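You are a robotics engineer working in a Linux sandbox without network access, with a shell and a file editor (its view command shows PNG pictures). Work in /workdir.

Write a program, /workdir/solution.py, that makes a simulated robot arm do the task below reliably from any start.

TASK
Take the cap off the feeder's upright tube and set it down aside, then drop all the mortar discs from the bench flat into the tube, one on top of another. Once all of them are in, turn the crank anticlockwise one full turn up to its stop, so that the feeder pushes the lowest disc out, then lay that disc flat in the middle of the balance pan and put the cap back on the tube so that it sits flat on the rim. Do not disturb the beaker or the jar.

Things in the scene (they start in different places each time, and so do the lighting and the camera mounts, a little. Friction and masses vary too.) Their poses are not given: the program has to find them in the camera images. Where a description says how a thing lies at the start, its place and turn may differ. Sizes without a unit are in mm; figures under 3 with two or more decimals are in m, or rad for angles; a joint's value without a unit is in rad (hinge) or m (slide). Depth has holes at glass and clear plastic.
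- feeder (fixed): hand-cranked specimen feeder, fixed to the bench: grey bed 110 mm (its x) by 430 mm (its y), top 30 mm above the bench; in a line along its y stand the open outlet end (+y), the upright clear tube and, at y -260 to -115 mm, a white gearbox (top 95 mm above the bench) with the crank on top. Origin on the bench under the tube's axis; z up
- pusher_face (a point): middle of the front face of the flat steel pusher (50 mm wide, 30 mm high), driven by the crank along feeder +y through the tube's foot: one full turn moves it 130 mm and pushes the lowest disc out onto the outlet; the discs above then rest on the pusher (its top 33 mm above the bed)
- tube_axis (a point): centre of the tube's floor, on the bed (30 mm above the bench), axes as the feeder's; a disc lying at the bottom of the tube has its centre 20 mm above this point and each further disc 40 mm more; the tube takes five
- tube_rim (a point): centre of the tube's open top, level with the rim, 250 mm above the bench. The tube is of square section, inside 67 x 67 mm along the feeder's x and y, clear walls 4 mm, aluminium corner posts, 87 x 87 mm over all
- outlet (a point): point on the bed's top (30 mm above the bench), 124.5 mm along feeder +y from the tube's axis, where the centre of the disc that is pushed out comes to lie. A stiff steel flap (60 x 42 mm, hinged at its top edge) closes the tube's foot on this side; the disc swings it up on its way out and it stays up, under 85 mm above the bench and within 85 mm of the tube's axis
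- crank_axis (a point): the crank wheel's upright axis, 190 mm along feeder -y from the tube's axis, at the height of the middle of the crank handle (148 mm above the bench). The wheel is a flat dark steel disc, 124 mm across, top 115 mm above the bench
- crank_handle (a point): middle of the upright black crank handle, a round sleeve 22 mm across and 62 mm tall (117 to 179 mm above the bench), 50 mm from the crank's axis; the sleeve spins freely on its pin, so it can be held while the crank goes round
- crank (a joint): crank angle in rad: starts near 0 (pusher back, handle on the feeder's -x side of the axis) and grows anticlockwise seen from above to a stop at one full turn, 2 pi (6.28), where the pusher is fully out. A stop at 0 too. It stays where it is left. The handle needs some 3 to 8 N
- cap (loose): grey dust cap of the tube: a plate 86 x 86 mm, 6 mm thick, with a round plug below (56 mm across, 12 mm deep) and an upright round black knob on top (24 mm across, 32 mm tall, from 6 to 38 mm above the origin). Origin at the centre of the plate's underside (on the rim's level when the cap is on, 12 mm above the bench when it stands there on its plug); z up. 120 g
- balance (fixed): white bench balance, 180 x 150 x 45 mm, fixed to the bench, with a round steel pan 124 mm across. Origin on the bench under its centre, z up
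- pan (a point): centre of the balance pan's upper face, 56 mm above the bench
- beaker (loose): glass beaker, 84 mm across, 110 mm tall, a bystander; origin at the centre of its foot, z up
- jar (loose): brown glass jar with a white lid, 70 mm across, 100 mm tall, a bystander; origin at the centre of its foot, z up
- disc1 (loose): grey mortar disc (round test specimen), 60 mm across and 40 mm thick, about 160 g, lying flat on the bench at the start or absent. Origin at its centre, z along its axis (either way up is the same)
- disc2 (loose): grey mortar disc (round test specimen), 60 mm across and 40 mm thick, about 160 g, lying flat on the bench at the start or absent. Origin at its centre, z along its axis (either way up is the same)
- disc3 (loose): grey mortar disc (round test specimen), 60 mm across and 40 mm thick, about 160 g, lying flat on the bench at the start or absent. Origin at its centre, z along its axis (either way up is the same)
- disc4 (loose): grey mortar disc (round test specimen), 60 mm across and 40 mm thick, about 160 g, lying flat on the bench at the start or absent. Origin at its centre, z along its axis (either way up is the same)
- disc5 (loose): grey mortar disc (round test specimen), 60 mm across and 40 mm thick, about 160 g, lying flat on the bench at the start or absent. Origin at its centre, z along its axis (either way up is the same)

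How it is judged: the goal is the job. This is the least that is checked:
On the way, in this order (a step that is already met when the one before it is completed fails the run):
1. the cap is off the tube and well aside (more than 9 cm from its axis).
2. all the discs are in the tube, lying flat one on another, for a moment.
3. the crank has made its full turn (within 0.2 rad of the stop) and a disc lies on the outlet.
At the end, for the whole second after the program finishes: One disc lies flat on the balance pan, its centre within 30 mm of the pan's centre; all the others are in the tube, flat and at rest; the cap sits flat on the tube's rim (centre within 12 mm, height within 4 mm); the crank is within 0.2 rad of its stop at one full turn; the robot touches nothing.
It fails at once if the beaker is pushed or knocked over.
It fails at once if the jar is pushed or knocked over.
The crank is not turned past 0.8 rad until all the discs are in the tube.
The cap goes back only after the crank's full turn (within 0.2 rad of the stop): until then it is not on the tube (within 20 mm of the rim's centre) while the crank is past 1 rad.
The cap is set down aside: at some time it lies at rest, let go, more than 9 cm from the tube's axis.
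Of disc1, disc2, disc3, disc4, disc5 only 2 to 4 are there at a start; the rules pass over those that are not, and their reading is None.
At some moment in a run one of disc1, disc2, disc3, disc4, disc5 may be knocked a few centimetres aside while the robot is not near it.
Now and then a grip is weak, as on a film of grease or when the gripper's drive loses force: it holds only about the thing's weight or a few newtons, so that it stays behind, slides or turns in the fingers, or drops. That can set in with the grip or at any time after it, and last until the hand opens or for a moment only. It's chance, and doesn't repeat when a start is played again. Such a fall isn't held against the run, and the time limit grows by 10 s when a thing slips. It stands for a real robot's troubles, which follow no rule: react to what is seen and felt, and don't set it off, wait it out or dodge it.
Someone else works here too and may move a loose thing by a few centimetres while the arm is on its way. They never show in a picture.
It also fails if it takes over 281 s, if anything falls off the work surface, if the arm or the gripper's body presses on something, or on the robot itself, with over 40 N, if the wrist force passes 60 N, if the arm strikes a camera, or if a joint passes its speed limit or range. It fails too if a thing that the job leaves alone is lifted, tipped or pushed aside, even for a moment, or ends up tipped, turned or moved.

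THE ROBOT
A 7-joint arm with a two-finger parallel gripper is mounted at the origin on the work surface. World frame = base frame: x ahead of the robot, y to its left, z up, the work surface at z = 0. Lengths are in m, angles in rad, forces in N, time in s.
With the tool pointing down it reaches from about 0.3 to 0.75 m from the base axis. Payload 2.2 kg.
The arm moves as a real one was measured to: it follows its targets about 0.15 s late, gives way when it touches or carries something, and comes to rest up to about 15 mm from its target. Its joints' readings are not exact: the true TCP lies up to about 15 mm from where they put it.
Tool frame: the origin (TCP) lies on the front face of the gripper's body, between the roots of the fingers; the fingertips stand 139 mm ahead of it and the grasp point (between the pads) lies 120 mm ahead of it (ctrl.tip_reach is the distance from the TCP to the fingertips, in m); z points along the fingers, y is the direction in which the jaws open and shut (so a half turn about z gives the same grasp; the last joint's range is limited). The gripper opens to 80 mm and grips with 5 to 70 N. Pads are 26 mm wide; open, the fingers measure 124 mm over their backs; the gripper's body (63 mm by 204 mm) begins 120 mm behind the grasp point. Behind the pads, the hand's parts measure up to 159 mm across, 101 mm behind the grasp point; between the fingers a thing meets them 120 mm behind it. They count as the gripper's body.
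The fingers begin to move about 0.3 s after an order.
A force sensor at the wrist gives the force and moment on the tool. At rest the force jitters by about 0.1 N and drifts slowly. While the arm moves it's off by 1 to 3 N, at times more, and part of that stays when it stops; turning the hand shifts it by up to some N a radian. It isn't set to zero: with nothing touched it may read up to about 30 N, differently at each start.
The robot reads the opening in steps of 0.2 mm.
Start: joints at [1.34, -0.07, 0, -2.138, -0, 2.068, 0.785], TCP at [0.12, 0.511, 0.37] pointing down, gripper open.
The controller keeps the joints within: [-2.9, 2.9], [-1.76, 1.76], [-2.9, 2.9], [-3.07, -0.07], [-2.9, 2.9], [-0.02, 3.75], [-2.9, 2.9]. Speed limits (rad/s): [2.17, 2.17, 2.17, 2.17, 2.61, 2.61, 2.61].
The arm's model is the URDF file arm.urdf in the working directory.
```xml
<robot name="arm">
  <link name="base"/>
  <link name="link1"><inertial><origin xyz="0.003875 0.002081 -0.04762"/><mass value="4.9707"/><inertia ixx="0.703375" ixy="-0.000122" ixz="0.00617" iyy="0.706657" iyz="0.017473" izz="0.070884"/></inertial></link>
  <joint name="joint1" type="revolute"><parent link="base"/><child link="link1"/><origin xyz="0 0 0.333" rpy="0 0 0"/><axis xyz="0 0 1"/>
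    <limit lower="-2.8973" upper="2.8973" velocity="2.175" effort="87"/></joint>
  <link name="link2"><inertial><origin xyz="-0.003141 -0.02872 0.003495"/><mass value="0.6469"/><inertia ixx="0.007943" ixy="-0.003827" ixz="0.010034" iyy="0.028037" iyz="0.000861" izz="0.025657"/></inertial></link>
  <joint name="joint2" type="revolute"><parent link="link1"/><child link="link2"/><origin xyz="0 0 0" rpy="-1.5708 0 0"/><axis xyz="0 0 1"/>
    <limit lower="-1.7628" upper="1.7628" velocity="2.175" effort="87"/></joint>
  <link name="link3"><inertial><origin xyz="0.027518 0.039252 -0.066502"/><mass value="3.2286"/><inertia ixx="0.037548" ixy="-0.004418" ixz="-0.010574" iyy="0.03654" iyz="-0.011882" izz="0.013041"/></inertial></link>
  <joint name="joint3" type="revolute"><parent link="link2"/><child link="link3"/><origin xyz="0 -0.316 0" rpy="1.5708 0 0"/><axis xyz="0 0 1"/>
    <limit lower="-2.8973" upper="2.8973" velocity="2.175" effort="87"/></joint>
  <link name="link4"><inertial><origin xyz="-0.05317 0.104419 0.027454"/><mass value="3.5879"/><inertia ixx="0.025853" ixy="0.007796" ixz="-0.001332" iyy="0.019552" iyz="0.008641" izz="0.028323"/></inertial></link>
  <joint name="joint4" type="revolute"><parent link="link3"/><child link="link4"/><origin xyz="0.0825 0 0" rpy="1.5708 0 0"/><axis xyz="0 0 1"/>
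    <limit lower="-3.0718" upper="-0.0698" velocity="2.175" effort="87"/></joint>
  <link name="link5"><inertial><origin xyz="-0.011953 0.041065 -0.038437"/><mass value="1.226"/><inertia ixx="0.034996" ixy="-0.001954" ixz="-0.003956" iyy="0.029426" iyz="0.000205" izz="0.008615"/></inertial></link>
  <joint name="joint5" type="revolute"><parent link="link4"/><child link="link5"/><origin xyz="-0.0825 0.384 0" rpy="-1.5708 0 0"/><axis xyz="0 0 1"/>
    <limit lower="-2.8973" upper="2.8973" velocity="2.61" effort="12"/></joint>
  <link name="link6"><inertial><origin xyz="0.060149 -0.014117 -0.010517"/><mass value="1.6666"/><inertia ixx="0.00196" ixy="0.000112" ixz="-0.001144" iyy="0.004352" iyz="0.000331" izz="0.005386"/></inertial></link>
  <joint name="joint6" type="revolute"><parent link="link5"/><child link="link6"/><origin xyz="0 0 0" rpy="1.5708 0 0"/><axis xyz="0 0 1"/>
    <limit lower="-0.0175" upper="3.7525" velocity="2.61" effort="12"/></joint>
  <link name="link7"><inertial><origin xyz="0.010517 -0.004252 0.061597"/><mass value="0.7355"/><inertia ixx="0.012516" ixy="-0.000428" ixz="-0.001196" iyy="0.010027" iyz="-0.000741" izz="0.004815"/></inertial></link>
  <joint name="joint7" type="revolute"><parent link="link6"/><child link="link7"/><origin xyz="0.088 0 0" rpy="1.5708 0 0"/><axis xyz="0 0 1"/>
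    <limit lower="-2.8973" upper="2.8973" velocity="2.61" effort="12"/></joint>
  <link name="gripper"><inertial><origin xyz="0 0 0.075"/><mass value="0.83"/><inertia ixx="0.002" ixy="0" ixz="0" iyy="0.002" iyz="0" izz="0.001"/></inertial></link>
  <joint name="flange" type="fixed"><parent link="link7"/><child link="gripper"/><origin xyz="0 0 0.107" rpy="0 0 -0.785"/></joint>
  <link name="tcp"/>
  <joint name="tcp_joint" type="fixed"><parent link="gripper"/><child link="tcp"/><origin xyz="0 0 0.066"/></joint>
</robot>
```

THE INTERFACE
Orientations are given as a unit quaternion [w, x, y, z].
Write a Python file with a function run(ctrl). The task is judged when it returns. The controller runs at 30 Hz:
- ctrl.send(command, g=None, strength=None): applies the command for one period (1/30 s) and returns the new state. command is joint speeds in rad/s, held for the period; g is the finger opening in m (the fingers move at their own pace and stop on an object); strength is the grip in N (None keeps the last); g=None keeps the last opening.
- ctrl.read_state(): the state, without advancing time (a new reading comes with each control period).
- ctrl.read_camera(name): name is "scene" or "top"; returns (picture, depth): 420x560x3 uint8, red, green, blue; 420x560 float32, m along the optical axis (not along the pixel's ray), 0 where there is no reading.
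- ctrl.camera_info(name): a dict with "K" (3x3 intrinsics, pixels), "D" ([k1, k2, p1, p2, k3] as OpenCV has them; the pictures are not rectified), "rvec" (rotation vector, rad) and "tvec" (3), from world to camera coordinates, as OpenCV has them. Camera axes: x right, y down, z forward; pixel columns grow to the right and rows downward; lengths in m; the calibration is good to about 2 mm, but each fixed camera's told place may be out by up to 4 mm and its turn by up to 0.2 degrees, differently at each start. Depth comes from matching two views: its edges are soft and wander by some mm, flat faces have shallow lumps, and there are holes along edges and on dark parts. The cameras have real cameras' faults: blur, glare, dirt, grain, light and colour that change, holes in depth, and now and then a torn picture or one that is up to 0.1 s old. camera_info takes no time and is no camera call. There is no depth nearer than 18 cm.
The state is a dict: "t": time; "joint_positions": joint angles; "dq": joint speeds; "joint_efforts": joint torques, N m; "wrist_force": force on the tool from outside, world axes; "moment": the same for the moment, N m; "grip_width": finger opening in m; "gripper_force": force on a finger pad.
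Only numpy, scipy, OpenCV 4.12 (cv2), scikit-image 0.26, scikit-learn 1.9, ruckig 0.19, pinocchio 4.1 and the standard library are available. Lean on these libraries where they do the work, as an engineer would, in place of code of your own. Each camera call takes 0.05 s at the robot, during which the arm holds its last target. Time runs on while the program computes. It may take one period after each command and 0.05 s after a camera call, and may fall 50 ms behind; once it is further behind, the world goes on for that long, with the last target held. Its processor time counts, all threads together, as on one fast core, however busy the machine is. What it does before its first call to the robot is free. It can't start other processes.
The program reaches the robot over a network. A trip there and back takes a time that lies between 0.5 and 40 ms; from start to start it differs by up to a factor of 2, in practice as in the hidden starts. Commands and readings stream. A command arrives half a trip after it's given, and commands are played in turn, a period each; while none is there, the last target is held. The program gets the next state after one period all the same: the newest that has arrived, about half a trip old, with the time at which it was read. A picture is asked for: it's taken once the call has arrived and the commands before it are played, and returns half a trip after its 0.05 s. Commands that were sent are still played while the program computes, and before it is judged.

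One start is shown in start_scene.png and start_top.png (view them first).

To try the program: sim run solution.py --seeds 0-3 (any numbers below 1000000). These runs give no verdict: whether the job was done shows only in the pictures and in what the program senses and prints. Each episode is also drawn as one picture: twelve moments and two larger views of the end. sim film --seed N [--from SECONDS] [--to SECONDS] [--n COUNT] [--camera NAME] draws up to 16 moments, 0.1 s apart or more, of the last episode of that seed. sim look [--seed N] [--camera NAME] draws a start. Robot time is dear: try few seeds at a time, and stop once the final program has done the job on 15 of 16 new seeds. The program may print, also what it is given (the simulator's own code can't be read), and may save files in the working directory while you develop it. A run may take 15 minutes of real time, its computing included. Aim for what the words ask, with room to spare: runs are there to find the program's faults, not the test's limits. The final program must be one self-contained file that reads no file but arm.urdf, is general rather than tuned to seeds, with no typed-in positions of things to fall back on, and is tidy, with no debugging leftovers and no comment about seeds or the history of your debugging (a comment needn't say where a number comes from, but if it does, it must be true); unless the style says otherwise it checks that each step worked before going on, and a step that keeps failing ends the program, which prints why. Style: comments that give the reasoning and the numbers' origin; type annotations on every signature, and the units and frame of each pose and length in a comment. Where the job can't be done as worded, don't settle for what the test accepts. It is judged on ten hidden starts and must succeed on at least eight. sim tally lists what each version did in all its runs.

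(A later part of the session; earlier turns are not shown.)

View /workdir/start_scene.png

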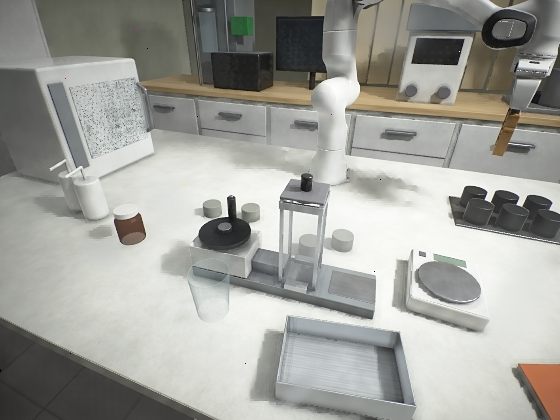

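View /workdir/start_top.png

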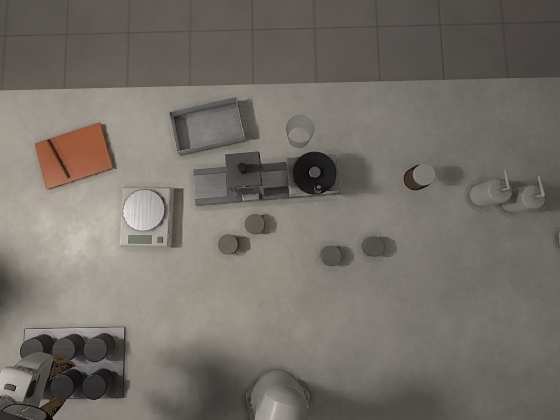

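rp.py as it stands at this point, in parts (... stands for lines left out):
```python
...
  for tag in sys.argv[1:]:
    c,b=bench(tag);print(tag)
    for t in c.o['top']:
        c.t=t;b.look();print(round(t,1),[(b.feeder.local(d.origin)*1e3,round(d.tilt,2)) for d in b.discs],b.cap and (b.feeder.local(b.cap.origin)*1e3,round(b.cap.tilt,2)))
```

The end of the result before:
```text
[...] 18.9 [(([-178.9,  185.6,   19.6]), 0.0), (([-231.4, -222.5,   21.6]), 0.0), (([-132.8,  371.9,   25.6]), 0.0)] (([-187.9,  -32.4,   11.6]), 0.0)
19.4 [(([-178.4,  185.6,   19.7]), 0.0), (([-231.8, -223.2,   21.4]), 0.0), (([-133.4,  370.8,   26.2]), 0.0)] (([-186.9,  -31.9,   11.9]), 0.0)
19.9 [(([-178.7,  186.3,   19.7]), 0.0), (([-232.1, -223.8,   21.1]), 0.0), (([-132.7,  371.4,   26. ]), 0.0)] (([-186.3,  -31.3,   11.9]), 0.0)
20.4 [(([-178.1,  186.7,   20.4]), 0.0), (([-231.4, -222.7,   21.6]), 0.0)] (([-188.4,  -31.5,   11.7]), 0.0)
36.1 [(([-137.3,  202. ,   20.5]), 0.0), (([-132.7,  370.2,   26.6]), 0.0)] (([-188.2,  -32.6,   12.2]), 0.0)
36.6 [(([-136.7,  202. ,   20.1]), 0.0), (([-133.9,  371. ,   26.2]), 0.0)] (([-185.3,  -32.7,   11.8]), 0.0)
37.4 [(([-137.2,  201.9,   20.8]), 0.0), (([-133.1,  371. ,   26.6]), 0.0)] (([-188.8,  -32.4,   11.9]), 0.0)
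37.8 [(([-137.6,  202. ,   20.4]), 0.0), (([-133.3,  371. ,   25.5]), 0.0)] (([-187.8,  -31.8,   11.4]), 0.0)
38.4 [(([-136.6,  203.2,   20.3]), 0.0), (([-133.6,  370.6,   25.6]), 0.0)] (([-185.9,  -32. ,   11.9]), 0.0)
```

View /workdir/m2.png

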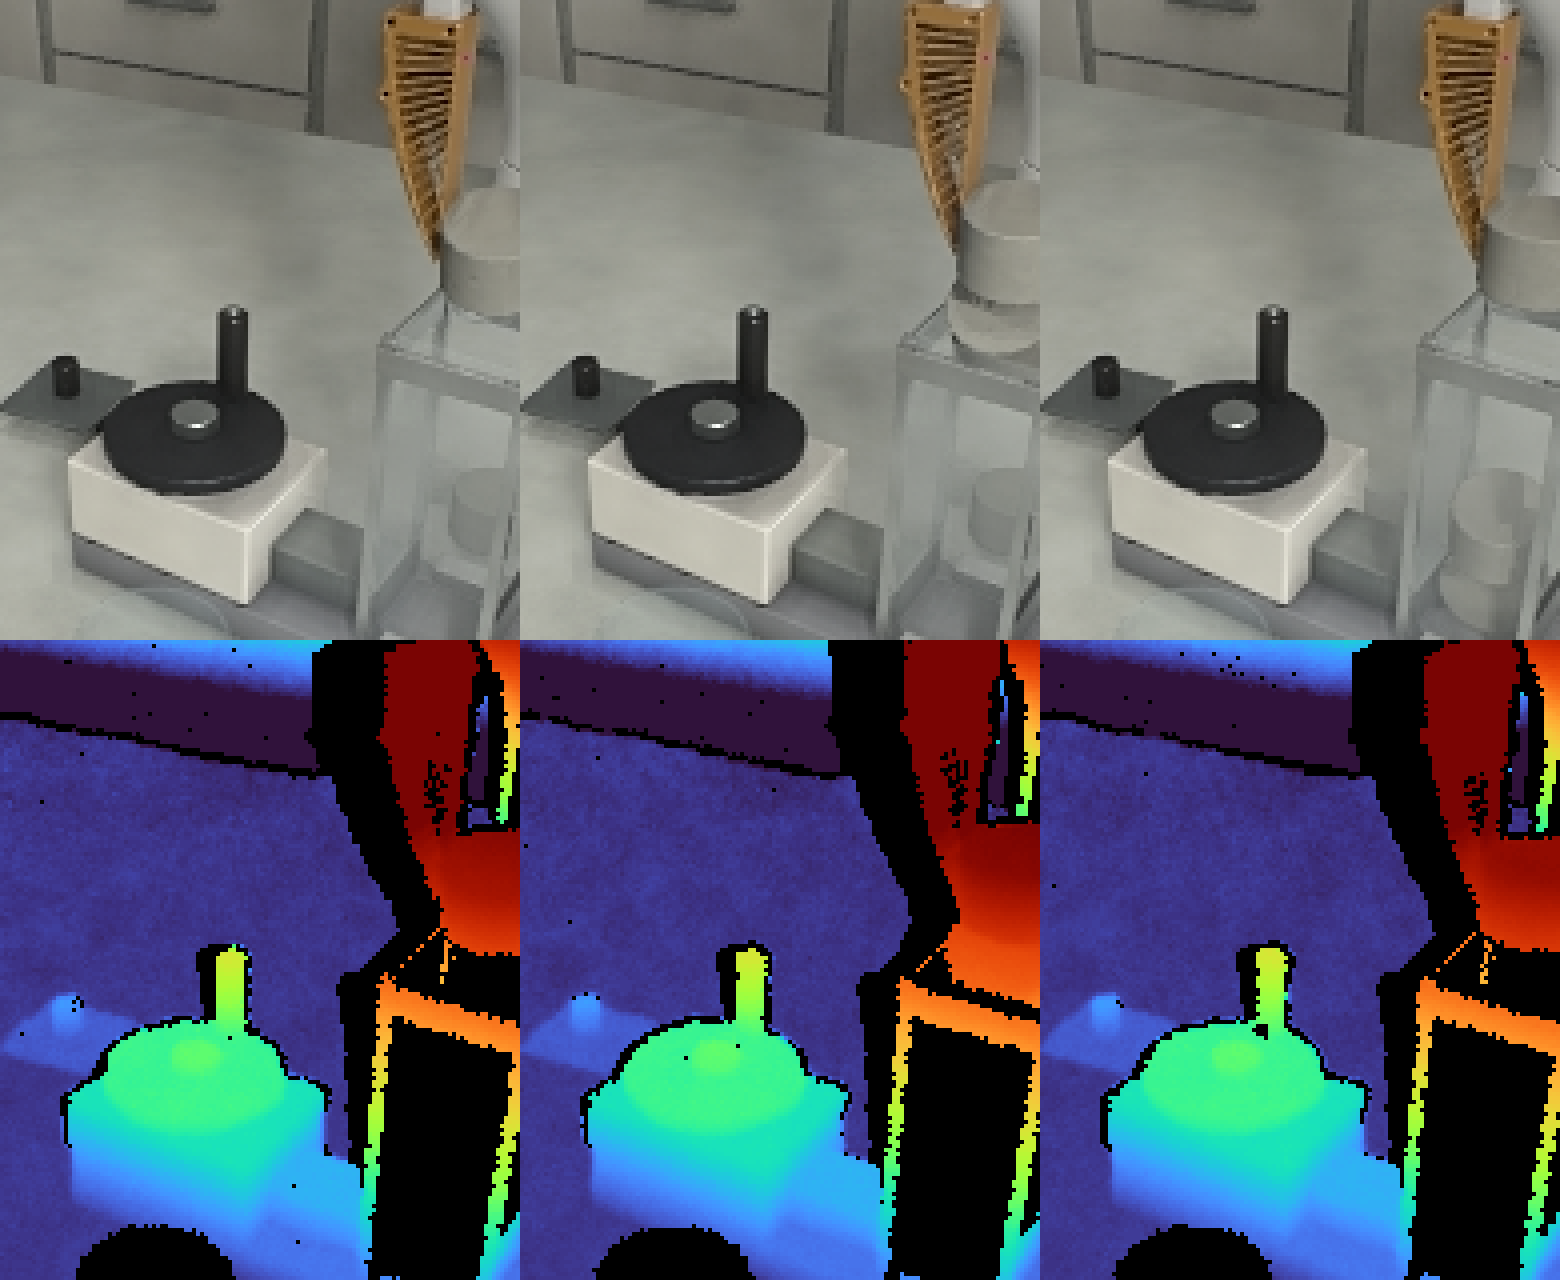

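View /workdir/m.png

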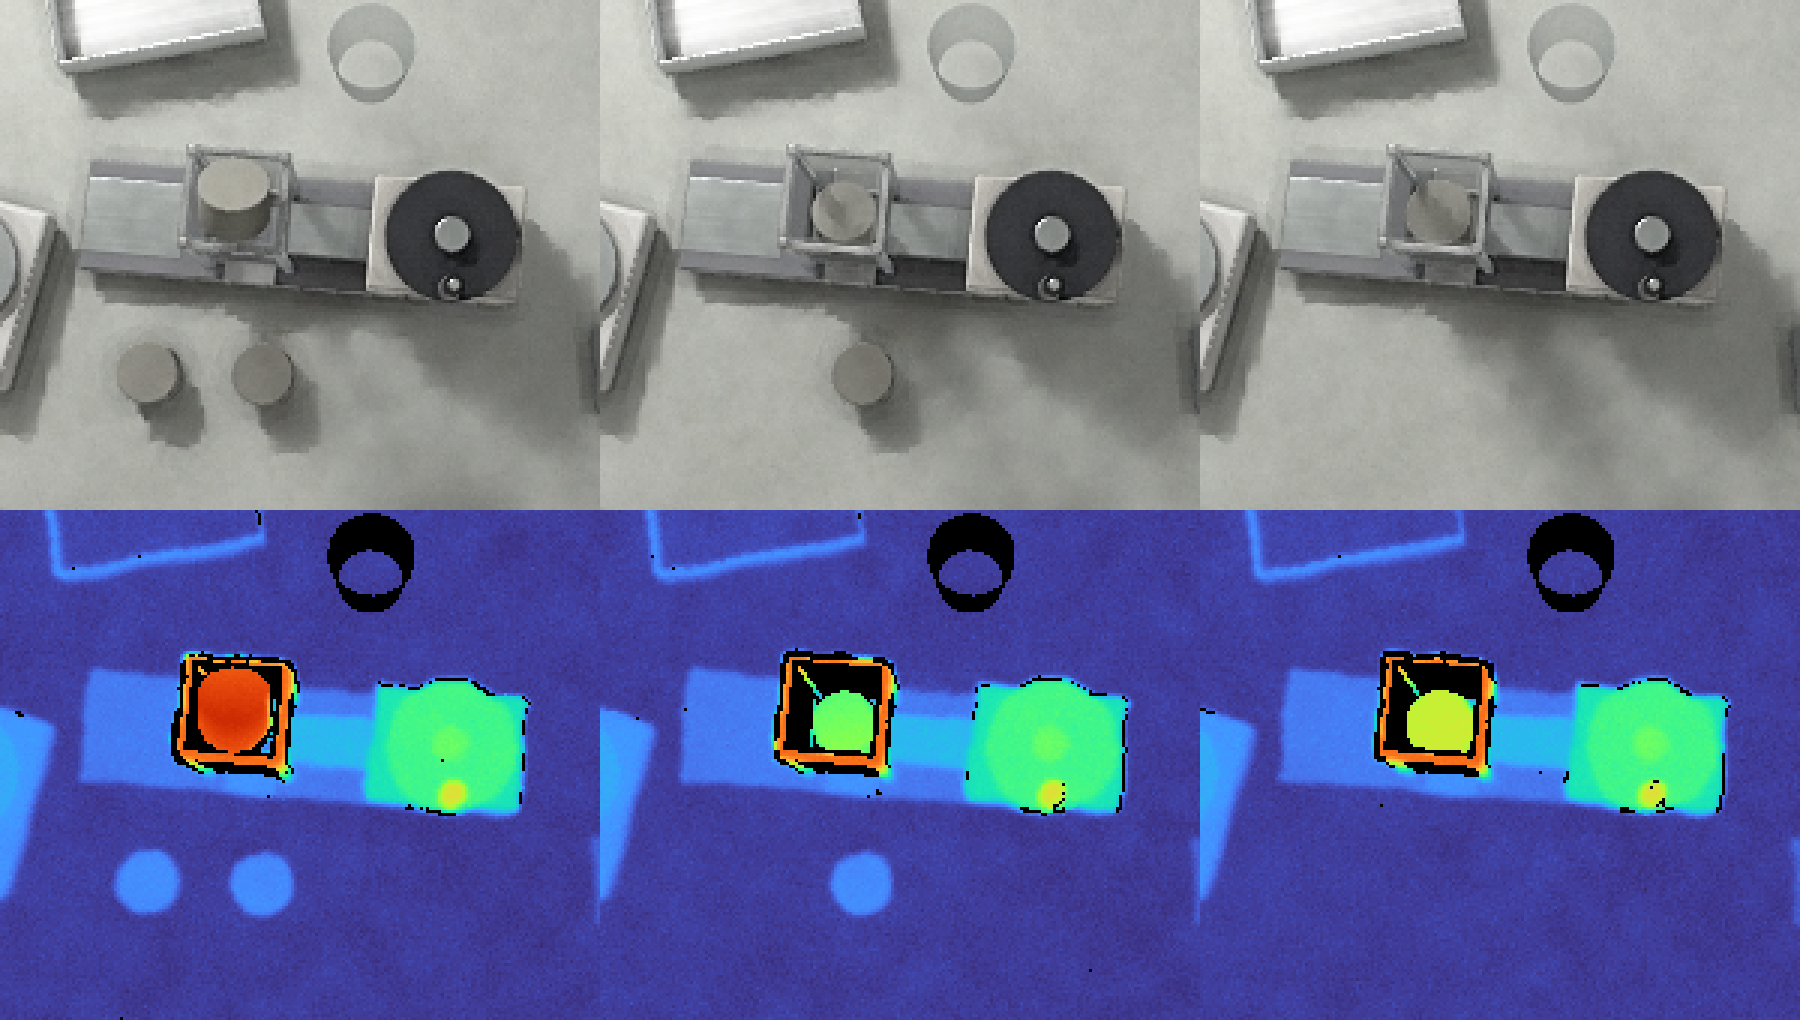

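```bash
cd /workdir; python3 - <<'E'
s=open('solution.py').read()
def rep(a,b,n=1):
    global s
    assert s.count(a)>=1,a
    s=s.replace(a,b)
def between(a,b,new):
    global s
    i=s.index(a);j=s.index(b,i) if b else len(s);s=s[:i]+new+s[j:]
rep("TRIES = 5","FLAT = 0.07  # rad; a disc tilted this much spans 63 mm of the 67 mm bore\nTRIES = 6")
rep("BED_TOP, RIM_TOP,","BED_TOP, RIM_TOP,")
rep('''    @property
    def yaw''','''    def place(self, inner: Pose) -> Pose:
        """The world pose of a frame that is given relative to this one."""
        return Pose(self.world(inner.origin), self.axes @ inner.axes)

    def relative(self, other: Pose) -> Pose:
        """The pose of `other` relative to this frame."""
        return Pose(self.local(other.origin), self.axes.T @ other.axes)

    @property
    def yaw''')
rep('''        return float(np.arccos(np.clip(self.axes[2, 2], -1, 1)))''','''        return float(np.arccos(np.clip(self.axes[2, 2], -1, 1)))''')
# ---- arm
between("    def move(self","    def travel",'''    def move(self, *poses: Array) -> None:
        """Go through hand poses in straight minimum-jerk legs whose ends overlap a little."""
        start = self.pose
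        legs = np.diff([start, *poses], axis=0)
        legs = legs[abs(legs).max(axis=1) > 1e-5]
        if not len(legs):
            return
        # m/s and m/s^2. A load goes gently, so that it does not swing round between the pads.
        top_speed, top_acceleration = (0.55, 1.3) if self.held_width is None else (0.35, 0.6)
        spans, joints, pose = [], self.joints, start
        for leg in legs:
            # A minimum-jerk leg peaks at 1.875 times its mean speed and 5.77 length / span^2.
            length = np.linalg.norm(leg[:3])
            span = max(0.35, 1.875 * length / top_speed, np.sqrt(5.77 * length / top_acceleration),
                       np.sqrt(5.77 * abs(leg[3:]).max() / 3.0))
            for _ in range(8):
                pose, before = pose + leg / 8, joints
                joints, miss = self.solve(pose, joints, 6)
                if miss > 0.01:
                    raise Setback("the path leaves the arm's reach")
                span = max(span, 1.875 * 8 * np.max(abs(joints - before) / self.SPEED))
            spans.append(span)
        spans = np.array(spans)
        begins = np.r_[0.0, np.cumsum(spans[:-1] - 0.3 * np.minimum(spans[:-1], spans[1:]))]
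        self.yielding = False
        for time in np.arange(DT, begins[-1] + spans[-1] + DT, DT):
            u = np.clip((time - begins) / spans, 0, 1)
            self.step(start + (u ** 3 * (10 - 15 * u + 6 * u ** 2)) @ legs)
            self.check_hold()

''')
rep('''        self.move(rise, above, goal)
''','''        self.move(*([goal] if near(goal, self.pose, 0.02) else [rise, above, goal]))
''')
between("    def grip(self","    def check_hold",'''    def grip(self, width: float) -> None:
        """Close on something `width` (m) across; take a new hold if the pads report a weak one."""
        for _ in range(3):
            self.opening, self.yielding = 0.0, True
            self.wait(0.4)
            widths: deque[float] = deque(maxlen=5)
            for _ in range(60):
                self.step(self.pose)
                widths.append(self.state["grip_width"])
                if len(widths) == 5 and np.ptp(widths) < 0.0005 and widths[-1] < OPEN - 0.002:
                    break
            if abs(widths[-1] + PAD_GIVE - width) > 0.0035:
                raise Setback(f"the fingers closed to {widths[-1] * 1e3:.0f} mm "
                              f"on a thing {width * 1e3:.0f} mm wide")
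            if self.state["gripper_force"] > GRIP / 2:
                self.held_width = widths[-1]
                return
            print('DBG regrip')
            self.release(width + 0.012)
        raise Setback("the grip stays weak")

''')
# ---- bench
rep('''        heights = self.view[..., 2].copy()
        level =''','''        heights = self.view[..., 2]
        # Dark parts have depth in some frames only: give each hole its nearest neighbour's height.
        nearest = ndimage.distance_transform_edt(np.isnan(heights), return_distances=False,
                                                 return_indices=True)
        heights = heights[tuple(nearest)]
        level =''')
rep("floor = np.nan_to_num(self.background)","floor = self.background.copy()")
between("        self.discs, self.cap = [], None\n        while","    def stack_height",'''        self.discs, self.cap = [], None
        while True:
            (row, column), radius = widest(left)
            if radius < 5:  # 15 mm; anything thinner is the flicker of an edge
                return
            window = np.s_[max(row - 28, 0):row + 29, max(column - 28, 0):column + 29]
            core = cv2.circle(np.zeros(left.shape, np.uint8), (column, row), int(radius), 1, -1) > 0
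            found = self.identify(self.view[core & left], self.view[window].reshape(-1, 3),
                                  left[window].ravel())
            if found is not None:
                shape, pose = found
                left[left] = shape(pose.local(self.view[left])) > 0.008
                if shape is cap_shape:
                    self.cap = pose
                # A disc has to rest on something, which tells it from the lid of a shifted jar.
                elif pose.origin[2] < floor[core].max() + 0.068:
                    self.discs.append(pose)
            left &= ~core

    def identify(self, core: Array, points: Array, raised: Array) -> tuple[Shape, Pose] | None:
        """Say which thing the patch of points `core` belongs to, and how that thing lies.

        `points` is the view around it, and `raised` marks those not yet explained.
        """
        if len(core) < 30:
            return None
        centre = np.median(core, axis=0)
        valid = np.isfinite(points[:, 2])
        points, raised = points[valid], raised[valid]
        own = points[raised & near(points, centre, 0.065)]
        close = own[near(own, centre, 0.040)]
        edge = np.radians(cv2.minAreaRect(own[:, :2].astype(np.float32))[2])
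        eye = self.top.pose.origin

        def judge(shape: Shape, guess: Pose, free: Sequence[int]) -> tuple[int, int, Shape, Pose]:
            """Fit; count the pixels that show the thing, and those that should but do not."""
            pose = fit(own if shape is cap_shape else close, shape, guess, free)[0]
            shown = raised & (abs(shape(pose.local(points))) < 0.004)
            others = points[~shown & near(points, pose.origin, 0.12)]
            levels = pose.origin[2] + np.arange(-0.04, 0.041, 0.004)[:, None, None]
            on_rays = eye + (others - eye) * (levels - eye[2]) / (others[:, 2:] - eye[2])
            inside = shape(pose.local(on_rays.reshape(-1, 3))).reshape(len(levels), -1) < -0.001
            return int(shown.sum()), int(inside.any(axis=0).sum()), shape, pose

        def best() -> tuple[int, int, Shape, Pose]:
            return max(trials, key=lambda trial: trial[0] - trial[1])

        trials = [judge(disc_shape, Pose.upright(centre - DISC_HALF * UP), (0, 1, 2)),
                  judge(cap_shape, Pose.upright(centre - PLATE_TOP * UP, edge), (0, 1, 2, 5))]
        if best()[1] > 0.22 * best()[0]:  # not lying flat: it has been dropped
            for heading in edge + np.arange(8) * np.pi / 4:
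                for shape, tilt, below in ((disc_shape, 0.6, 0.024), (disc_shape, np.pi / 2, 0.028),
                                           (cap_shape, 0.5, PLATE_TOP)):
                    axes = Rotation.from_euler("yz", [tilt, heading]).as_matrix()
                    trials.append(judge(shape, Pose(centre - below * UP, axes),
                                        range(5 if shape is disc_shape else 6)))
        shown, missing, shape, pose = best()
        print('DBG id',shown,missing,shape.__name__,pose.origin.round(3),round(pose.tilt,2),len(trials)) if len(trials)>2 else 0
        if shown < 130 or missing > 0.5 * shown:  # a disc's face covers some 320 pixels
            return None
        if shape is disc_shape and pose.axes[2, 2] < 0:
            pose = Pose(pose.origin, pose.axes * [1.0, -1.0, -1.0])
        return shape, pose

''')
between("    def stack_height","    def crank_angle",'''    def stacked(self) -> int | None:
        """How many discs lie flat in the tube, or None if the height in there fits no number."""
        through = abs(self.feeder.local(self.top.at_height(RIM_TOP))[..., :2]).max(axis=-1)
        inside = self.view[(through < BORE_HALF - 0.006) & near(self.view, self.rim, 0.025)]
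        print('DBG stack',len(inside),np.percentile(inside[:,2],[10,50,90]) if len(inside) else 0)
        if len(inside) < 8:
            return None
        # A disc on its side or wedged is out by up to 20 mm; the camera is good to about 2.
        count = (np.median(inside[:, 2]) - BED_TOP) / (2 * DISC_HALF)
        return round(count) if abs(count - round(count)) < 0.15 and count < 5.5 else None

''')
rep('''        # Soft edges round off the tube, so its square is put in as well.
        grid = np.linspace(-TUBE_HALF, TUBE_HALF, 9)
        found.append(self.feeder.world([(x, y, RIM_TOP) for x in grid for y in grid]))
''','''        # The camera does not see the tube's clear walls, so they are put in from its size.
        grid = np.linspace(-TUBE_HALF, TUBE_HALF, 7)
        found.append(self.feeder.world([(x, y, z) for x in grid for y in grid
                                        for z in np.linspace(0.05, RIM_TOP, 9)
                                        if max(abs(x), abs(y)) > BORE_HALF]))
''')
rep('''        # 13 cm of room lets the cap and a neighbour each be shifted without meeting.
        merit = np.minimum(room, 0.13) - 0.05 * np.linalg.norm(spots - self.rim[:2], axis=1)
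''','''        sight = spots - self.scene.pose.origin[:2]
        to_tube = self.rim[:2] - self.scene.pose.origin[:2]
        aside = abs(sight @ [to_tube[1], -to_tube[0]]) / np.linalg.norm(sight, axis=1)
        # 13 cm of room lets the cap and a neighbour each be shifted without meeting. A line of
        # sight that passes the tube by 12 cm lets the scene camera see the whole hand there.
        merit = (np.minimum(room, 0.13) + 0.3 * np.minimum(aside, 0.12)
                 - 0.05 * np.linalg.norm(spots - self.rim[:2], axis=1))
''')
rep('''"""A clear place on the bench (m, world), near the tube and in view from the lookout."""''','''"""A clear place on the bench (m, world), near the tube and in view of both cameras."""''')
between("def clearance",None,'''def clearance(obstacles: Array, pose: Array) -> float:
    """Least sideways gap (m) between obstacles and the open hand as it comes in to `pose`."""
    x, y, z = Pose(pose[:3], hand_axes(pose[3], pose[4])).local(obstacles).T
    reach = 0.004 - z  # how far up the hand each point comes, with 4 mm to spare
    thick = np.interp(reach, FINGER_STATIONS, FINGER_THICKNESS)
    gaps = [solid(abs(x) - PAD_HALF, between(abs(y) - OPEN / 2, 0.0, thick))[reach > 0],
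            solid(abs(x) - 0.0315, abs(y) - 0.102)[reach > BODY_START],
            # The wrist, and the lobe that the camera shows over the body's +y half.
            (np.hypot(x, y) - 0.050)[reach > 0.195],
            (np.hypot(x - 0.015, y - 0.055) - 0.035)[reach > 0.195]]
    return float(np.concatenate([*gaps, [1.0]]).min())


def levelling_pitch(held: Pose) -> float:
    """The hand's pitch that brings a thing (pose in the hand's frame) nearest to lying flat."""
    return float(np.arctan2(held.axes[0, 2], -held.axes[2, 2]))


# --------------------------------------------------------------------------------------- job


class Job:
    """The steps of the task. Each starts from a fresh look and is checked by the next one."""

    YAWS = np.radians(np.arange(-120, 181, 10))  # headings worth trying, given joint 7's range

    def __init__(self, ctrl: Any) -> None:
        top, scene = Camera(ctrl, "top"), Camera(ctrl, "scene")
        self.arm = Arm(ctrl)
        self.bench = Bench(top, scene)
        self.held: Pose | None = None  # the cap or disc in the fingers, in the hand's frame
        self.loaded = 0  # discs known to be in the tube
        self.crank = 0.0  # rad, as last known

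    def say(self, text: str) -> None:
        print(f"{self.arm.state['t']:6.1f} s  {text}")

    def achieve(self, name: str, done: Callable[[], bool], attempt: Callable[[], None]) -> None:
        """Make attempts, with a look after each, until the look shows the step done."""
        reason = "the result does not pass the check"
        for _ in range(TRIES):
            if done():
                break
            try:
                attempt()
            except Setback as setback:
                reason = str(setback)
                self.say(f"{name}: {reason}")
                self.free_hand()
            self.arm.travel(LOOKOUT)
            self.bench.look()
        if not done():
            raise Failure(f"could not {name}: {reason}")
        self.say(f"done: {name}")

    def free_hand(self) -> None:
        """After a setback, put down whatever is still being carried, and open the fingers."""
        if self.held is not None and self.arm.held_width is not None:
            try:
                self.put_down(self.bench.free_spot())
            except Setback as setback:
                self.say(f"putting it down: {setback}")
        self.let_go()

    # ---- handling

    def sight_hand(self) -> None:
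        """Correct the arm's readings, if the scene camera sees the hand."""
        arm, scene = self.arm, self.bench.scene
        error = hand_error(scene, scene.look(), arm.hand(), arm.state["grip_width"])
        if error is not None and np.linalg.norm(error[0]) < 0.03:
            arm.learn(*error)

    def calibrate(self) -> None:
        """Show the hand to the scene camera over the tube, or beside it if the view is spoilt."""
        for sideways in (0.0, 0.08, -0.08, 0.16, -0.16):
            self.arm.travel(np.array([self.bench.rim[0], self.bench.rim[1] + sideways,
                                      TRAVEL_Z + 0.005, 0.0, 0.0]))
            self.sight_hand()
            if self.arm.sightings:
                return
        raise Failure("the scene camera does not see the hand")

    def choose(self, options: list[tuple[float, Array]], obstacles: Array) -> tuple[float, Array]:
        """Merit and hand pose of the best of some (penalty, hand pose) options.

        Merit is the gap around the hand, up to 20 mm, less the penalty; -inf if none will do.
        """
        merit, choice = -np.inf, options[0][1]
        obstacles = obstacles[near(obstacles, choice, 0.13 + obstacles[:, 2] / 2)]
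        for penalty, pose in sorted(options, key=lambda option: option[0]):
            if 0.02 - penalty <= merit:
                break
            gap = min(clearance(obstacles, pose), 0.02)
            if gap > 0.0 and gap - penalty > merit and self.arm.reaches(pose):
                merit, choice = gap - penalty, pose
        return merit, choice

    def plan_grasp(self, thing: Pose, shape: Shape) -> tuple[float, Array]:
        """Merit and hand pose of the best grasp of a disc's side or of the cap's knob."""
        if thing.tilt > FLAT:
            # The jaws have to lie along the axis it is tilted about; the hand leans part way.
            heading = np.arctan2(thing.axes[1, 2], thing.axes[0, 2])
            ways = [(heading + half * np.pi, (1 if half % 2 else -1) * min(thing.tilt, 0.4))
                    for half in range(-2, 3)]
        elif shape is cap_shape:
            ways = [(wrap(thing.yaw, np.pi / 2) + k * np.pi / 2, 0.0) for k in (-1, 0, 1)]
        else:
            ways = [(yaw, 0.0) for yaw in self.YAWS]
        if shape is cap_shape:
            aim = thing.world([0.0, 0.0, PLATE_TOP + 0.007])
        else:
            # 22 mm of a flat disc goes between the pads, leaving 18 mm to enter the tube.
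            aim = thing.origin - (0.002 + 0.006 * np.sin(thing.tilt)) * UP
        # Gripping higher up or leaning the hand are last resorts, for a thing that is hemmed in.
        options = [(0.003 * abs(yaw) + rise + 0.05 * abs(lean),
                    np.r_[aim + rise * UP, yaw, pitch + lean])
                   for yaw, pitch in ways for rise in (0.0, 0.007, 0.014)
                   for lean in (0.0, -0.3, 0.3)]
        obstacles = self.bench.obstacles()
        return self.choose(options, obstacles[shape(thing.local(obstacles)) > 0.008])

    def grasp(self, pose: Array, width: float) -> None:
        """Come in to the hand pose along the fingers, and grip something `width` (m) across."""
        arm = self.arm
        way_in = 0.055 * hand_axes(pose[3], pose[4])[:, 2]
        hover = shifted(pose, -way_in)
        arm.travel(hover)
        self.sight_hand()
        arm.travel(hover)
        if arm.feel(way_in, 0.05):
            arm.move(hover)
            raise Setback("the fingers met something on the way down")
        arm.grip(width)

    def pick(self, things: list[Pose], shape: Shape) -> Pose:
        """Grip whichever of `things` has most room around it, and return that one."""
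        if not things:
            raise Setback("it is not in view, or lies in a way that cannot be made out")
        (merit, pose), thing = max(((self.plan_grasp(thing, shape), thing) for thing in things),
                                   key=lambda plan: plan[0][0])
        if merit == -np.inf:
            raise Setback("there is no way in for the fingers")
        self.say(f"DBG pick {pose.round(3)} {merit:.3f}")
        self.grasp(pose, KNOB_WIDTH if shape is cap_shape else 2 * DISC_RADIUS)
        self.held = self.arm.hand().relative(thing)
        self.held.origin[1] = 0.0  # the jaws have centred it
        return thing

    def pick_cap(self) -> Pose:
        return self.pick([] if self.bench.cap is None else [self.bench.cap], cap_shape)

    def let_go(self) -> None:
        self.held = None
        self.arm.release()

    def carrying_pose(self, place: Array, yaw: float) -> Array:
        """The hand pose that holds the load level, or as near as may be, with its origin at `place`."""
        pitch = np.clip(levelling_pitch(self.held), -0.7, 0.7)
        return np.r_[place - hand_axes(yaw, pitch) @ self.held.origin, yaw, pitch]

    def put_down(self, spot: Array) -> None:
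        """Lay the load on the surface at `spot` (m, world), carrying it no higher than need be."""
        arm, obstacles = self.arm, self.bench.obstacles()
        # At 45 mm even a tilted disc, whose half diagonal is 36 mm, is clear of the surface.
        options = [(0.003 * abs(yaw - arm.pose[3]), self.carrying_pose(spot + 0.045 * UP, yaw))
                   for yaw in self.YAWS]
        merit, goal = self.choose(options, obstacles[~near(obstacles, spot, 0.07)])
        if merit == -np.inf:
            raise Setback("there is no room to put it down")
        track = np.linspace(arm.pose[:2], goal[:2], 40)
        distance = cKDTree(track).query(obstacles[:, :2])[0]
        # The load hangs 25 mm below the fingertips, and the hand's body starts 139 mm above them.
        height = max(obstacles[distance < 0.075, 2].max(initial=0.0) + 0.055,
                     obstacles[distance < 0.14, 2].max(initial=0.0) - 0.100)
        leaning = max(abs(goal[4]), abs(arm.pose[4])) > 0.2
        arm.travel(goal, TRAVEL_Z if leaning else min(height, TRAVEL_Z))
        lowest_tips = spot[2] + 0.004 + PAD_HALF * abs(np.sin(goal[4]))
        arm.feel((lowest_tips - goal[2]) * UP, 0.025)
        self.let_go()
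        arm.move(shifted(arm.pose, -0.06 * hand_axes(goal[3], goal[4])[:, 2]))

    def see_load(self, shape: Shape) -> Pose:
        """Measure the load, which hangs over the tube, and the rim in one view; return its pose."""
        view = self.bench.scene.look()
        self.bench.refine_rim(view)
        hand = self.arm.hand()
        guess = hand.place(self.held)
        points = view[near(view, guess.origin, 0.075) & (view[..., 2] > RIM_TOP + 0.004)]
        x, y, z = hand.local(points).T
        finger = (abs(x) < PAD_HALF + 0.006) & (abs(y) > self.arm.state["grip_width"] / 2 - 0.004)
        points = points[~(finger & (z < 0.005)) & (shape(guess.local(points)) < 0.02)]
        self.arm.check_hold()
        if len(points) > 100:
            load, on_it = fit(points, shape, guess, range(5 if shape is disc_shape else 6))
            self.say(f"DBG held {(hand.local(load.origin)*1e3).round(1)} rim {((load.origin-self.bench.rim)*1e3).round(1)} tilt {np.degrees(load.axes[:2,2]).round(1)} n {len(points)} {on_it.mean():.2f}")
            if on_it.mean() > 0.75:
                self.held = hand.relative(load)
                return load
        raise Setback("the load is not seen clearly between the fingers")

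    def hover_over_tube(self, shape: Shape, bottom: float, yaw: float) -> Pose:
        """Hold the load level over the bore, undoing any turn in the fingers; return its pose."""
        for _ in range(3):
            goal = self.carrying_pose(self.bench.rim + (bottom + 0.020) * UP, yaw)
            if abs(goal[4]) > 0.45:
                break
            self.arm.travel(goal)
            load = self.see_load(shape)
            if load.tilt < FLAT and abs(levelling_pitch(self.held) - goal[4]) < FLAT / 2:
                return load
        raise Setback("it has turned too far in the fingers")

    def enter_tube(self, shape: Shape, bottom: float, yaw: float) -> None:
        """Lower the load, whose underside is `bottom` (m) below its origin, into the bore.

        It stops when the load seats or the fingertips are 4 mm above the rim. Should it land on
        the rim, the places 3 mm to each side, about the bore's play, are tried.
        """
        arm, bench = self.arm, self.bench
        gap = 0.006
        for x, y in ((0, 0), (1, 0), (-1, 0), (0, 1), (0, -1)):
            load = self.hover_over_tube(shape, bottom, yaw)
            place = bench.rim + bench.feeder.axes @ [0.003 * x, 0.003 * y, bottom + gap]
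            start = np.r_[arm.hand().origin + place - load.origin, arm.pose[3:]]
            stroke = start[2] - PAD_HALF * abs(np.sin(start[4])) - RIM_TOP - 0.004
            if stroke < gap + 0.007:
                raise Setback("too little of it sticks out of the fingers")
            arm.travel(start)
            f0=arm.force(4)
            stopped = arm.feel(-min(stroke, gap + 0.018) * UP, 0.025)
            self.say(f"DBG enter {stopped} {(start[2] - arm.hand().origin[2] - gap)*1e3:.1f} F {(arm.force()-f0).round(1)}")
            if not stopped or start[2] - arm.hand().origin[2] > gap + 0.007:
                return
        raise Setback("it does not go into the tube")

    # ---- the steps

    def cap_aside(self) -> bool:
        cap = self.bench.cap
        return cap is not None and not near(cap.origin, self.bench.rim, 0.13)

    def remove_cap(self) -> None:
        self.pick_cap()
        self.put_down(self.bench.free_spot())
        self.arm.settle()
        self.sight_hand()  # a sighting down at the bench, where the discs are

    def load_disc(self) -> None:
        bench = self.bench
        on_tube = [disc for disc in bench.discs if disc.origin[2] > RIM_TOP - DISC_HALF]
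        if not on_tube and bench.stacked() != self.loaded:
            raise Setback("a disc does not lie flat in the tube, and is out of the fingers' reach")
        if self.pick(on_tube or bench.discs, disc_shape).tilt > FLAT:
            self.put_down(bench.free_spot())  # to be taken up afresh once it lies flat
            return
        self.enter_tube(disc_shape, DISC_HALF, 0.0)
        if self.see_load(disc_shape).tilt > 1.5 * FLAT:
            raise Setback("it has turned on its way into the tube")
        self.let_go()

    def turn_crank(self) -> None:
        """Hold the spinning sleeve at a fixed heading and carry it round to the stop."""
        arm, bench = self.arm, self.bench
        angle = bench.crank_angle(self.crank)
        if angle is None:
            raise Setback("the crank's handle is not in view")
        self.crank = angle
        # 36 mm of the sleeve between the pads leaves the gripper's body 30 mm above the rim.
        height = (HANDLE_TOP - 0.036) * UP
        # The jaws lie along the feeder's y, so at the stop a pad pushes the handle squarely.
        self.grasp(np.r_[bench.handle_at(angle) + height, bench.feeder.yaw, 0.0], HANDLE_WIDTH)
        rest, pace = arm.force(4), 0.0
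        # The hand lags by the load over the arm's stiffness, so the goal runs on past the stop.
        while angle < 2 * np.pi + 0.45:
            pace = min(pace + 1.5 * DT, 1.1 if angle < 2 * np.pi - 0.3 else 0.4)  # rad/s
            angle += pace * DT
            arm.step(np.r_[bench.handle_at(angle) + height, arm.pose[3:]])
            x, y, _ = bench.feeder.local(arm.hand().origin)
            self.crank += wrap(np.arctan2(CRANK_Y - y, -x) - self.crank)
            arm.check_hold()
            load = np.linalg.norm(arm.force() - rest)
            if load > 28.0:
                arm.relax()
                raise Setback("the crank is jammed")
            if load > 13.0 and self.crank > 2 * np.pi - 0.1:  # it turns with 8 N at most
                break
        self.say(f"DBG crank {angle:.2f} {self.crank:.2f} {load:.1f}")
        arm.relax()
        self.let_go()

    def crank_turned(self) -> bool:
        angle = self.bench.crank_angle(self.crank)
        self.say(f"DBG crank seen {angle}")
        return angle is not None and angle > 2 * np.pi - 0.12 and bool(self.bench.discs)

    def disc_on_pan(self) -> bool:
        return any(np.linalg.norm(disc.origin - self.bench.pan - DISC_HALF * UP) < 0.012
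                   and disc.tilt < FLAT for disc in self.bench.discs)

    def weigh_disc(self) -> None:
        self.pick(self.bench.discs, disc_shape)
        self.put_down(self.bench.pan)

    def cap_seated(self) -> bool:
        cap, rim = self.bench.cap, self.bench.rim
        # The plug has 5.5 mm of play each way; caught on the rim it would lift the cap 6 mm.
        return (cap is not None and near(cap.origin, rim, 0.009)
                and abs(cap.origin[2] - RIM_TOP) < 0.0035 and cap.tilt < FLAT)

    def replace_cap(self) -> None:
        if self.pick_cap().tilt > FLAT:
            self.put_down(self.bench.free_spot())
            return
        self.enter_tube(cap_shape, PLUG_DEPTH, self.bench.feeder.yaw)
        self.let_go()

    def run(self) -> None:
        bench = self.bench
        total = len(bench.discs)
        if not total:
            raise Failure("there is no disc on the bench")
        self.say(f"found the feeder, the pan and {total} discs")
        self.calibrate()
        self.achieve("set the cap aside", self.cap_aside, self.remove_cap)
        while self.loaded < total or bench.discs:
            self.achieve(f"load disc {self.loaded + 1}",
                         lambda: bench.stacked() == self.loaded + 1, self.load_disc)
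            self.loaded += 1
        self.achieve("turn the crank", self.crank_turned, self.turn_crank)
        # Either of the last two may be undone, by a knock, while the other is being done.
        for _ in range(TRIES):
            self.achieve("lay the disc on the pan", self.disc_on_pan, self.weigh_disc)
            self.achieve("put the cap back", self.cap_seated, self.replace_cap)
            if self.disc_on_pan():
                self.say(f"DBG cap {bench.feeder.local(bench.cap.origin)} disc {bench.discs[0].origin-bench.pan}")
                self.say("the job is done")
                return
        raise Failure("the disc does not stay on the pan")


def run(ctrl: Any) -> None:
    try:
        Job(ctrl).run()
    except (Failure, Setback) as failure:
        print(f"stopped: {failure}")
''')
rep("def crank_angle(self, about: float) -> float:","def crank_angle(self, about: float) -> float | None:")
rep('''            raise Setback("the crank's handle is not in view")
        x, y, _ = handle''','''            return None
        x, y, _ = handle''')
rep("def near(points: Array, centre: Array, radius: float)","def near(points: Array, centre: Array, radius: float | Array)")
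open('solution.py','w').write(s)
E
export OMP_NUM_THREADS=1 OPENBLAS_NUM_THREADS=1; sed -i 's/b.look();print(/b.look();b.stacked();print(/' rp.py; time python3 rp.py 126140 124174 122744 124766| sed 's/array//g'
```

```text
DBG id 286 93 disc_shape [0.6 0.3 0. ] 0.36 26
126140
DBG id 272 110 disc_shape [0.6 0.3 0. ] 0.39 26
DBG stack 308 [0.3 0.3 0.3]
0 [(([-208. , -254.8,   19.5]), 0.0), (([-151.5,  137.4,   19.8]), 0.0), (([-89.2, 298.1,  28.2]), 0.39), (([-148.5,    1.1,   19.4]), 0.0)] (([ -1.5,   1.2, 248.9]), 0.0)
DBG id 255 118 disc_shape [0.6 0.3 0. ] 0.36 26
DBG stack 63 [0. 0. 0.]
20.0 [(([-151.9,  136.1,   19.6]), 0.0), (([-207. , -256.1,   19.1]), 0.0), (([-116.6,   -0.7,   20.5]), 0.0), (([-90.2, 299.4,  27.7]), 0.36)] (([-312.2,  148.7,   13.2]), 0.0)
DBG id 268 106 disc_shape [0.6 0.3 0. ] 0.41 26
DBG stack 95 [0.1 0.1 0.1]
35.5 [(([-151.5,  136.3,   19.4]), 0.0), (([-115.8,   -0.5,   20. ]), 0.0), (([-89.7, 299.6,  27. ]), 0.41)] (([-312.1,  149.5,   12.4]), 0.0)
DBG id 273 103 disc_shape [0.6 0.3 0. ] 0.32 26
DBG stack 92 [0.1 0.1 0.1]
36.0 [(([-151.8,  136.8,   19.2]), 0.0), (([-116.6,   -0.7,   20.6]), 0.0), (([-89.8, 299.4,  27.8]), 0.32)] (([-312. ,  148.8,   12.4]), 0.0)
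DBG id 273 101 disc_shape [0.6 0.3 0. ] 0.33 26
DBG stack 92 [0.1 0.1 0.1]
36.4 [(([-115.4,   -0.7,   20.7]), 0.0), (([-151.7,  136.9,   19.3]), 0.0), (([-89.7, 299.9,  28.2]), 0.33)] (([-311.6,  149. ,   12.4]), 0.0)
DBG id 280 90 disc_shape [0.6 0.3 0. ] 0.36 26
DBG stack 148 [0.1 0.1 0.1]
51.4 [(([-88.8, 297.5,  27.8]), 0.36), (([-116.6,   -0.5,   20.7]), 0.0)] (([-312.7,  148.9,   12.5]), 0.0)
DBG id 275 109 disc_shape [0.6 0.3 0. ] 0.37 26
DBG stack 147 [0.1 0.1 0.1]
51.9 [(([-115.9,    0.2,   20.6]), 0.0), (([-89.4, 298.6,  27.5]), 0.37)] (([-312.1,  148.6,   11.9]), 0.0)
DBG id 277 95 disc_shape [0.6 0.3 0. ] 0.38 26
DBG stack 146 [0.1 0.1 0.1]
52.9 [(([-116.1,   -0.7,   20.3]), 0.0), (([-89.8, 298.8,  27.4]), 0.38)] (([-312. ,  149.1,   12.5]), 0.0)
DBG id 271 109 disc_shape [0.6 0.3 0. ] 0.34 26
DBG stack 148 [0.1 0.1 0.1]
53.4 [(([-116. ,   -0.1,   20.2]), 0.0), (([-90.3, 299.2,  27.6]), 0.34)] (([-311.9,  149.1,   12.4]), 0.0)
DBG id 279 101 disc_shape [0.6 0.3 0. ] 0.38 26
DBG stack 149 [0.1 0.1 0.1]
54.1 [(([-115.1,   -0.6,   20.8]), 0.0), (([-90.5, 299.8,  28. ]), 0.38)] (([-311.9,  148.4,   12.6]), 0.0)
DBG id 272 112 disc_shape [0.6 0.3 0. ] 0.34 26
DBG stack 199 [0.1 0.1 0.2]
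68.9 [(([-90.9, 299.6,  27.8]), 0.34)] (([-312.6,  149.5,   12.3]), 0.0)
DBG id 275 102 disc_shape [0.6 0.3 0. ] 0.35 26
DBG stack 197 [0.1 0.1 0.2]
69.5 [(([-89.1, 298.2,  27.5]), 0.35)] (([-311.8,  148.7,   12.6]), 0.0)
DBG id 269 103 disc_shape [0.6 0.3 0. ] 0.29 26
DBG stack 187 [0.1 0.1 0.1]
87.6 [(([ -3.4, 123. ,  49. ]), 0.0), (([-89.6, 298.9,  27.4]), 0.29)] (([-312.7,  149.9,   12.5]), 0.0)
DBG id 275 104 disc_shape [0.6 0.3 0. ] 0.34 26
DBG stack 188 [0.1 0.1 0.1]
103.1 [(([-142.7,  343.2,   75.5]), 0.0), (([-90.4, 298.8,  27.3]), 0.34)] (([-313. ,  149.2,   12.2]), 0.0)
DBG id 275 106 disc_shape [0.6 0.3 0. ] 0.34 26
DBG stack 307 [0.3 0.3 0.3]
118.9 [(([-142.3,  343. ,   75.6]), 0.0), (([-90.4, 299.4,  28.6]), 0.34)] (([ -0.8,   0.3, 249. ]), 0.0)
DBG id 278 95 disc_shape [0.5 0.3 0. ] 0.29 26
124174
DBG id 269 105 disc_shape [0.5 0.3 0. ] 0.32 26
DBG stack 300 [0.3 0.3 0.3]
0 [(([-177.7,  186.7,   19.8]), 0.0), (([-232.3, -223.2,   20.8]), 0.0), (([-134.3,  369.7,   28.1]), 0.32)] (([  0. ,   0.8, 250. ]), 0.0)
DBG id 268 104 disc_shape [0.5 0.3 0. ] 0.32 26
DBG stack 57 [0. 0. 0.]
18.9 [(([-178.9,  185.7,   19.6]), 0.0), (([-231.5, -222.8,   21.6]), 0.0), (([-132.8,  370.4,   27.1]), 0.32)] (([-187.9,  -32.4,   11.6]), 0.0)
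DBG id 273 99 disc_shape [0.5 0.3 0. ] 0.27 26
DBG stack 58 [0. 0. 0.]
19.4 [(([-178.4,  185.7,   19.7]), 0.0), (([-231.9, -223.3,   21.4]), 0.0), (([-133.9,  370. ,   27.9]), 0.27)] (([-187.5,  -31.9,   11.8]), 0.0)
DBG id 285 85 disc_shape [0.5 0.3 0. ] 0.3 26
DBG stack 58 [0. 0. 0.]
19.9 [(([-178.7,  186.3,   19.7]), 0.0), (([-232.1, -223.8,   21.1]), 0.0), (([-132.1,  370.1,   27.2]), 0.3)] (([-186.3,  -31.3,   11.9]), 0.0)
DBG id 267 106 disc_shape [0.5 0.3 0. ] 0.37 26
DBG stack 58 [0. 0. 0.]
20.4 [(([-178.1,  186.7,   20.4]), 0.0), (([-231.4, -222.8,   21.6]), 0.0), (([-132.3,  369.2,   27. ]), 0.37)] (([-188.4,  -31.5,   11.7]), 0.0)
DBG id 290 87 disc_shape [0.5 0.3 0. ] 0.32 26
DBG stack 89 [0.1 0.1 0.1]
36.1 [(([-137.3,  202. ,   20.5]), 0.0), (([-132. ,  369. ,   27.8]), 0.32)] (([-188.2,  -32.6,   12.2]), 0.0)
DBG id 270 101 disc_shape [0.5 0.3 0. ] 0.25 26
DBG stack 87 [0.1 0.1 0.1]
36.6 [(([-136.7,  202. ,   20.1]), 0.0), (([-134.1,  370.1,   28.2]), 0.25)] (([-185.3,  -32.7,   11.8]), 0.0)
DBG id 272 91 disc_shape [0.5 0.3 0. ] 0.31 26
DBG stack 89 [0.1 0.1 0.1]
37.4 [(([-137.2,  201.9,   20.8]), 0.0), (([-131.5,  369.4,   27.5]), 0.31)] (([-188.4,  -32.1,   11.9]), 0.0)
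DBG id 271 99 disc_shape [0.5 0.3 0. ] 0.33 26
DBG stack 86 [0.1 0.1 0.1]
37.8 [(([-137.6,  202. ,   20.4]), 0.0), (([-132.6,  369.6,   26.7]), 0.33)] (([-187.7,  -32.2,   11.4]), 0.0)
DBG id 269 101 disc_shape [0.5 0.3 0. ] 0.34 26
DBG stack 89 [0.1 0.1 0.1]
38.4 [(([-136.6,  203.2,   20.3]), 0.0), (([-132.5,  368.3,   26.6]), 0.34)] (([-185.6,  -32. ,   11.9]), 0.0)
DBG id 311 65 disc_shape [0.5 0.3 0. ] 0.33 26
122744
DBG id 303 77 disc_shape [0.5 0.3 0. ] 0.34 26
DBG stack 322 [0.3 0.3 0.3]
0 [(([-142.7,  -19.2,   19.2]), 0.0), (([-149.6,   92.4,   19.8]), 0.0), (([-123.5, -227.9,   19.5]), 0.0), (([-29.8, 231. ,  27.8]), 0.34)] (([  0. ,   1.6, 249.7]), 0.0)
DBG id 298 78 disc_shape [0.5 0.3 0. ] 0.33 26
DBG stack 103 [0. 0. 0.]
17.9 [(([-150.1,   92.3,   20.1]), 0.0), (([-142.6,  -18.7,   19.5]), 0.0), (([-28.5, 231.5,  28.2]), 0.33), (([ -88.4, -218.6,   18.9]), 0.0)] (([-106.4, -390.3,   11.8]), 0.0)
DBG id 553 23 disc_shape [0.6 0.1 0.3] 0.56 26
DBG id 299 81 disc_shape [0.5 0.3 0. ] 0.37 26
DBG stack 326 [0.3 0.3 0.3]
32.3 [(([ -2.2,   1.8, 251.1]), 0.56), (([-150.1,   93. ,   20.3]), 0.0), (([-143.3,  -18.5,   19. ]), 0.0), (([-29.6, 231. ,  28. ]), 0.37)] (([-106.4, -389.6,   12.1]), 0.0)
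DBG id 313 74 disc_shape [0.5 0.3 0. ] 0.3 26
DBG stack 198 [0.1 0.1 0.1]
49.3 [(([-142.7,  -18.7,   18.9]), 0.0), (([-29.3, 231.2,  27.9]), 0.3)] (([-105.5, -390.8,   11.9]), 0.0)
DBG id 297 85 disc_shape [0.5 0.3 0. ] 0.31 26
DBG stack 199 [0.1 0.1 0.1]
49.7 [(([-142.7,  -18.8,   19.6]), 0.0), (([-28.8, 230.7,  28. ]), 0.31)] (([-104.9, -390.1,   12.1]), 0.0)
DBG id 305 82 disc_shape [0.5 0.3 0. ] 0.31 26
DBG stack 198 [0.1 0.1 0.1]
50.1 [(([-142.8,  -18.6,   19.5]), 0.0), (([-28.4, 231.6,  28.2]), 0.31)] (([-106. , -390.5,   12.2]), 0.0)
DBG id 303 83 disc_shape [0.5 0.3 0. ] 0.36 26
DBG stack 198 [0.1 0.1 0.1]
50.7 [(([-142.5,  -18.6,   19.2]), 0.0), (([-29.5, 230.3,  27.6]), 0.36)] (([-106. , -390.2,   12.4]), 0.0)
DBG id 302 78 disc_shape [0.5 0.3 0. ] 0.33 26
DBG stack 199 [0.1 0.1 0.1]
51.2 [(([-142.6,  -18.3,   19.3]), 0.0), (([-29.1, 231.1,  27.7]), 0.33)] (([-105.9, -389.6,   11.8]), 0.0)
DBG id 296 90 disc_shape [0.5 0.3 0. ] 0.36 26
DBG stack 245 [0.2 0.2 0.2]
65.2 [(([-29.5, 230.7,  27.7]), 0.36)] (([-105.4, -389.8,   12.3]), 0.0)
DBG id 293 89 disc_shape [0.5 0.3 0. ] 0.36 26
DBG stack 242 [0.2 0.2 0.2]
77.4 [(([-29.3, 230.7,  27.3]), 0.36)] (([-105.6, -390.3,   12.1]), 0.0)
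DBG id 295 88 disc_shape [0.5 0.3 0. ] 0.34 26
DBG stack 243 [0.2 0.2 0.2]
88.7 [(([-29. , 230.5,  28.3]), 0.34)] (([-105.8, -390.4,   11.9]), 0.0)
DBG id 300 80 disc_shape [0.5 0.3 0. ] 0.35 26
DBG stack 244 [0.2 0.2 0.2]
100.0 [(([-29.4, 231. ,  27.4]), 0.35)] (([-104.8, -390.3,   11.8]), 0.0)
DBG id 306 82 disc_shape [0.5 0.3 0. ] 0.34 26
DBG stack 244 [0.2 0.2 0.2]
111.3 [(([-29.4, 230.8,  28. ]), 0.34)] (([-105.4, -389.7,   12.4]), 0.0)
DBG id 289 85 disc_shape [0.5 0.3 0. ] 0.29 26
DBG stack 244 [0.2 0.2 0.2]
122.6 [(([-28.5, 231.5,  27.6]), 0.29)] (([-105.2, -390.9,   12.2]), 0.0)
124766
DBG stack 313 [0.3 0.3 0.3]
0 [(([-145.5,  -23.3,   19.8]), 0.0), (([-161.3, -203.6,   18.7]), 0.0)] (([ -0.3,  -0.4, 249. ]), 0.0)
DBG stack 97 [0. 0. 0.]
18.0 [(([-161.1, -203.4,   18.9]), 0.0), (([-144.7,  -22.7,   19.6]), 0.0)] (([-195. ,  128.4,   12.7]), 0.0)
DBG stack 98 [0. 0. 0.]
25.7 [(([-145.4,  -22.7,   20.2]), 0.0), (([-176.5, -232.5,   19.9]), 0.0)] (([-195.2,  128.1,   12.6]), 0.0)
DBG stack 130 [0.1 0.1 0.1]
41.0 [(([-144.5,  -22.6,   19.9]), 0.0)] (([-195.4,  129.6,   12.6]), 0.0)
DBG stack 168 [0.1 0.1 0.1]
55.7 [] (([-195.2,  129. ,   12.9]), 0.0)
DBG stack 167 [0.1 0.1 0.1]
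74.0 [(([  4.1, 126.3,  49.9]), 0.0)] (([-195.2,  128.8,   12.5]), 0.0)
DBG stack 170 [0.1 0.1 0.1]
90.0 [(([-81.7, 376.7,  75.3]), 0.0)] (([-195.8,  129.6,   12.7]), 0.0)
DBG stack 308 [0.3 0.3 0.3]
105.5 [(([-82.5, 377.6,  74.7]), 0.0)] (([ -0.8,   0.1, 249.1]), 0.0)

real	0m25.193s
user	0m24.075s
sys	0m0.677s
```

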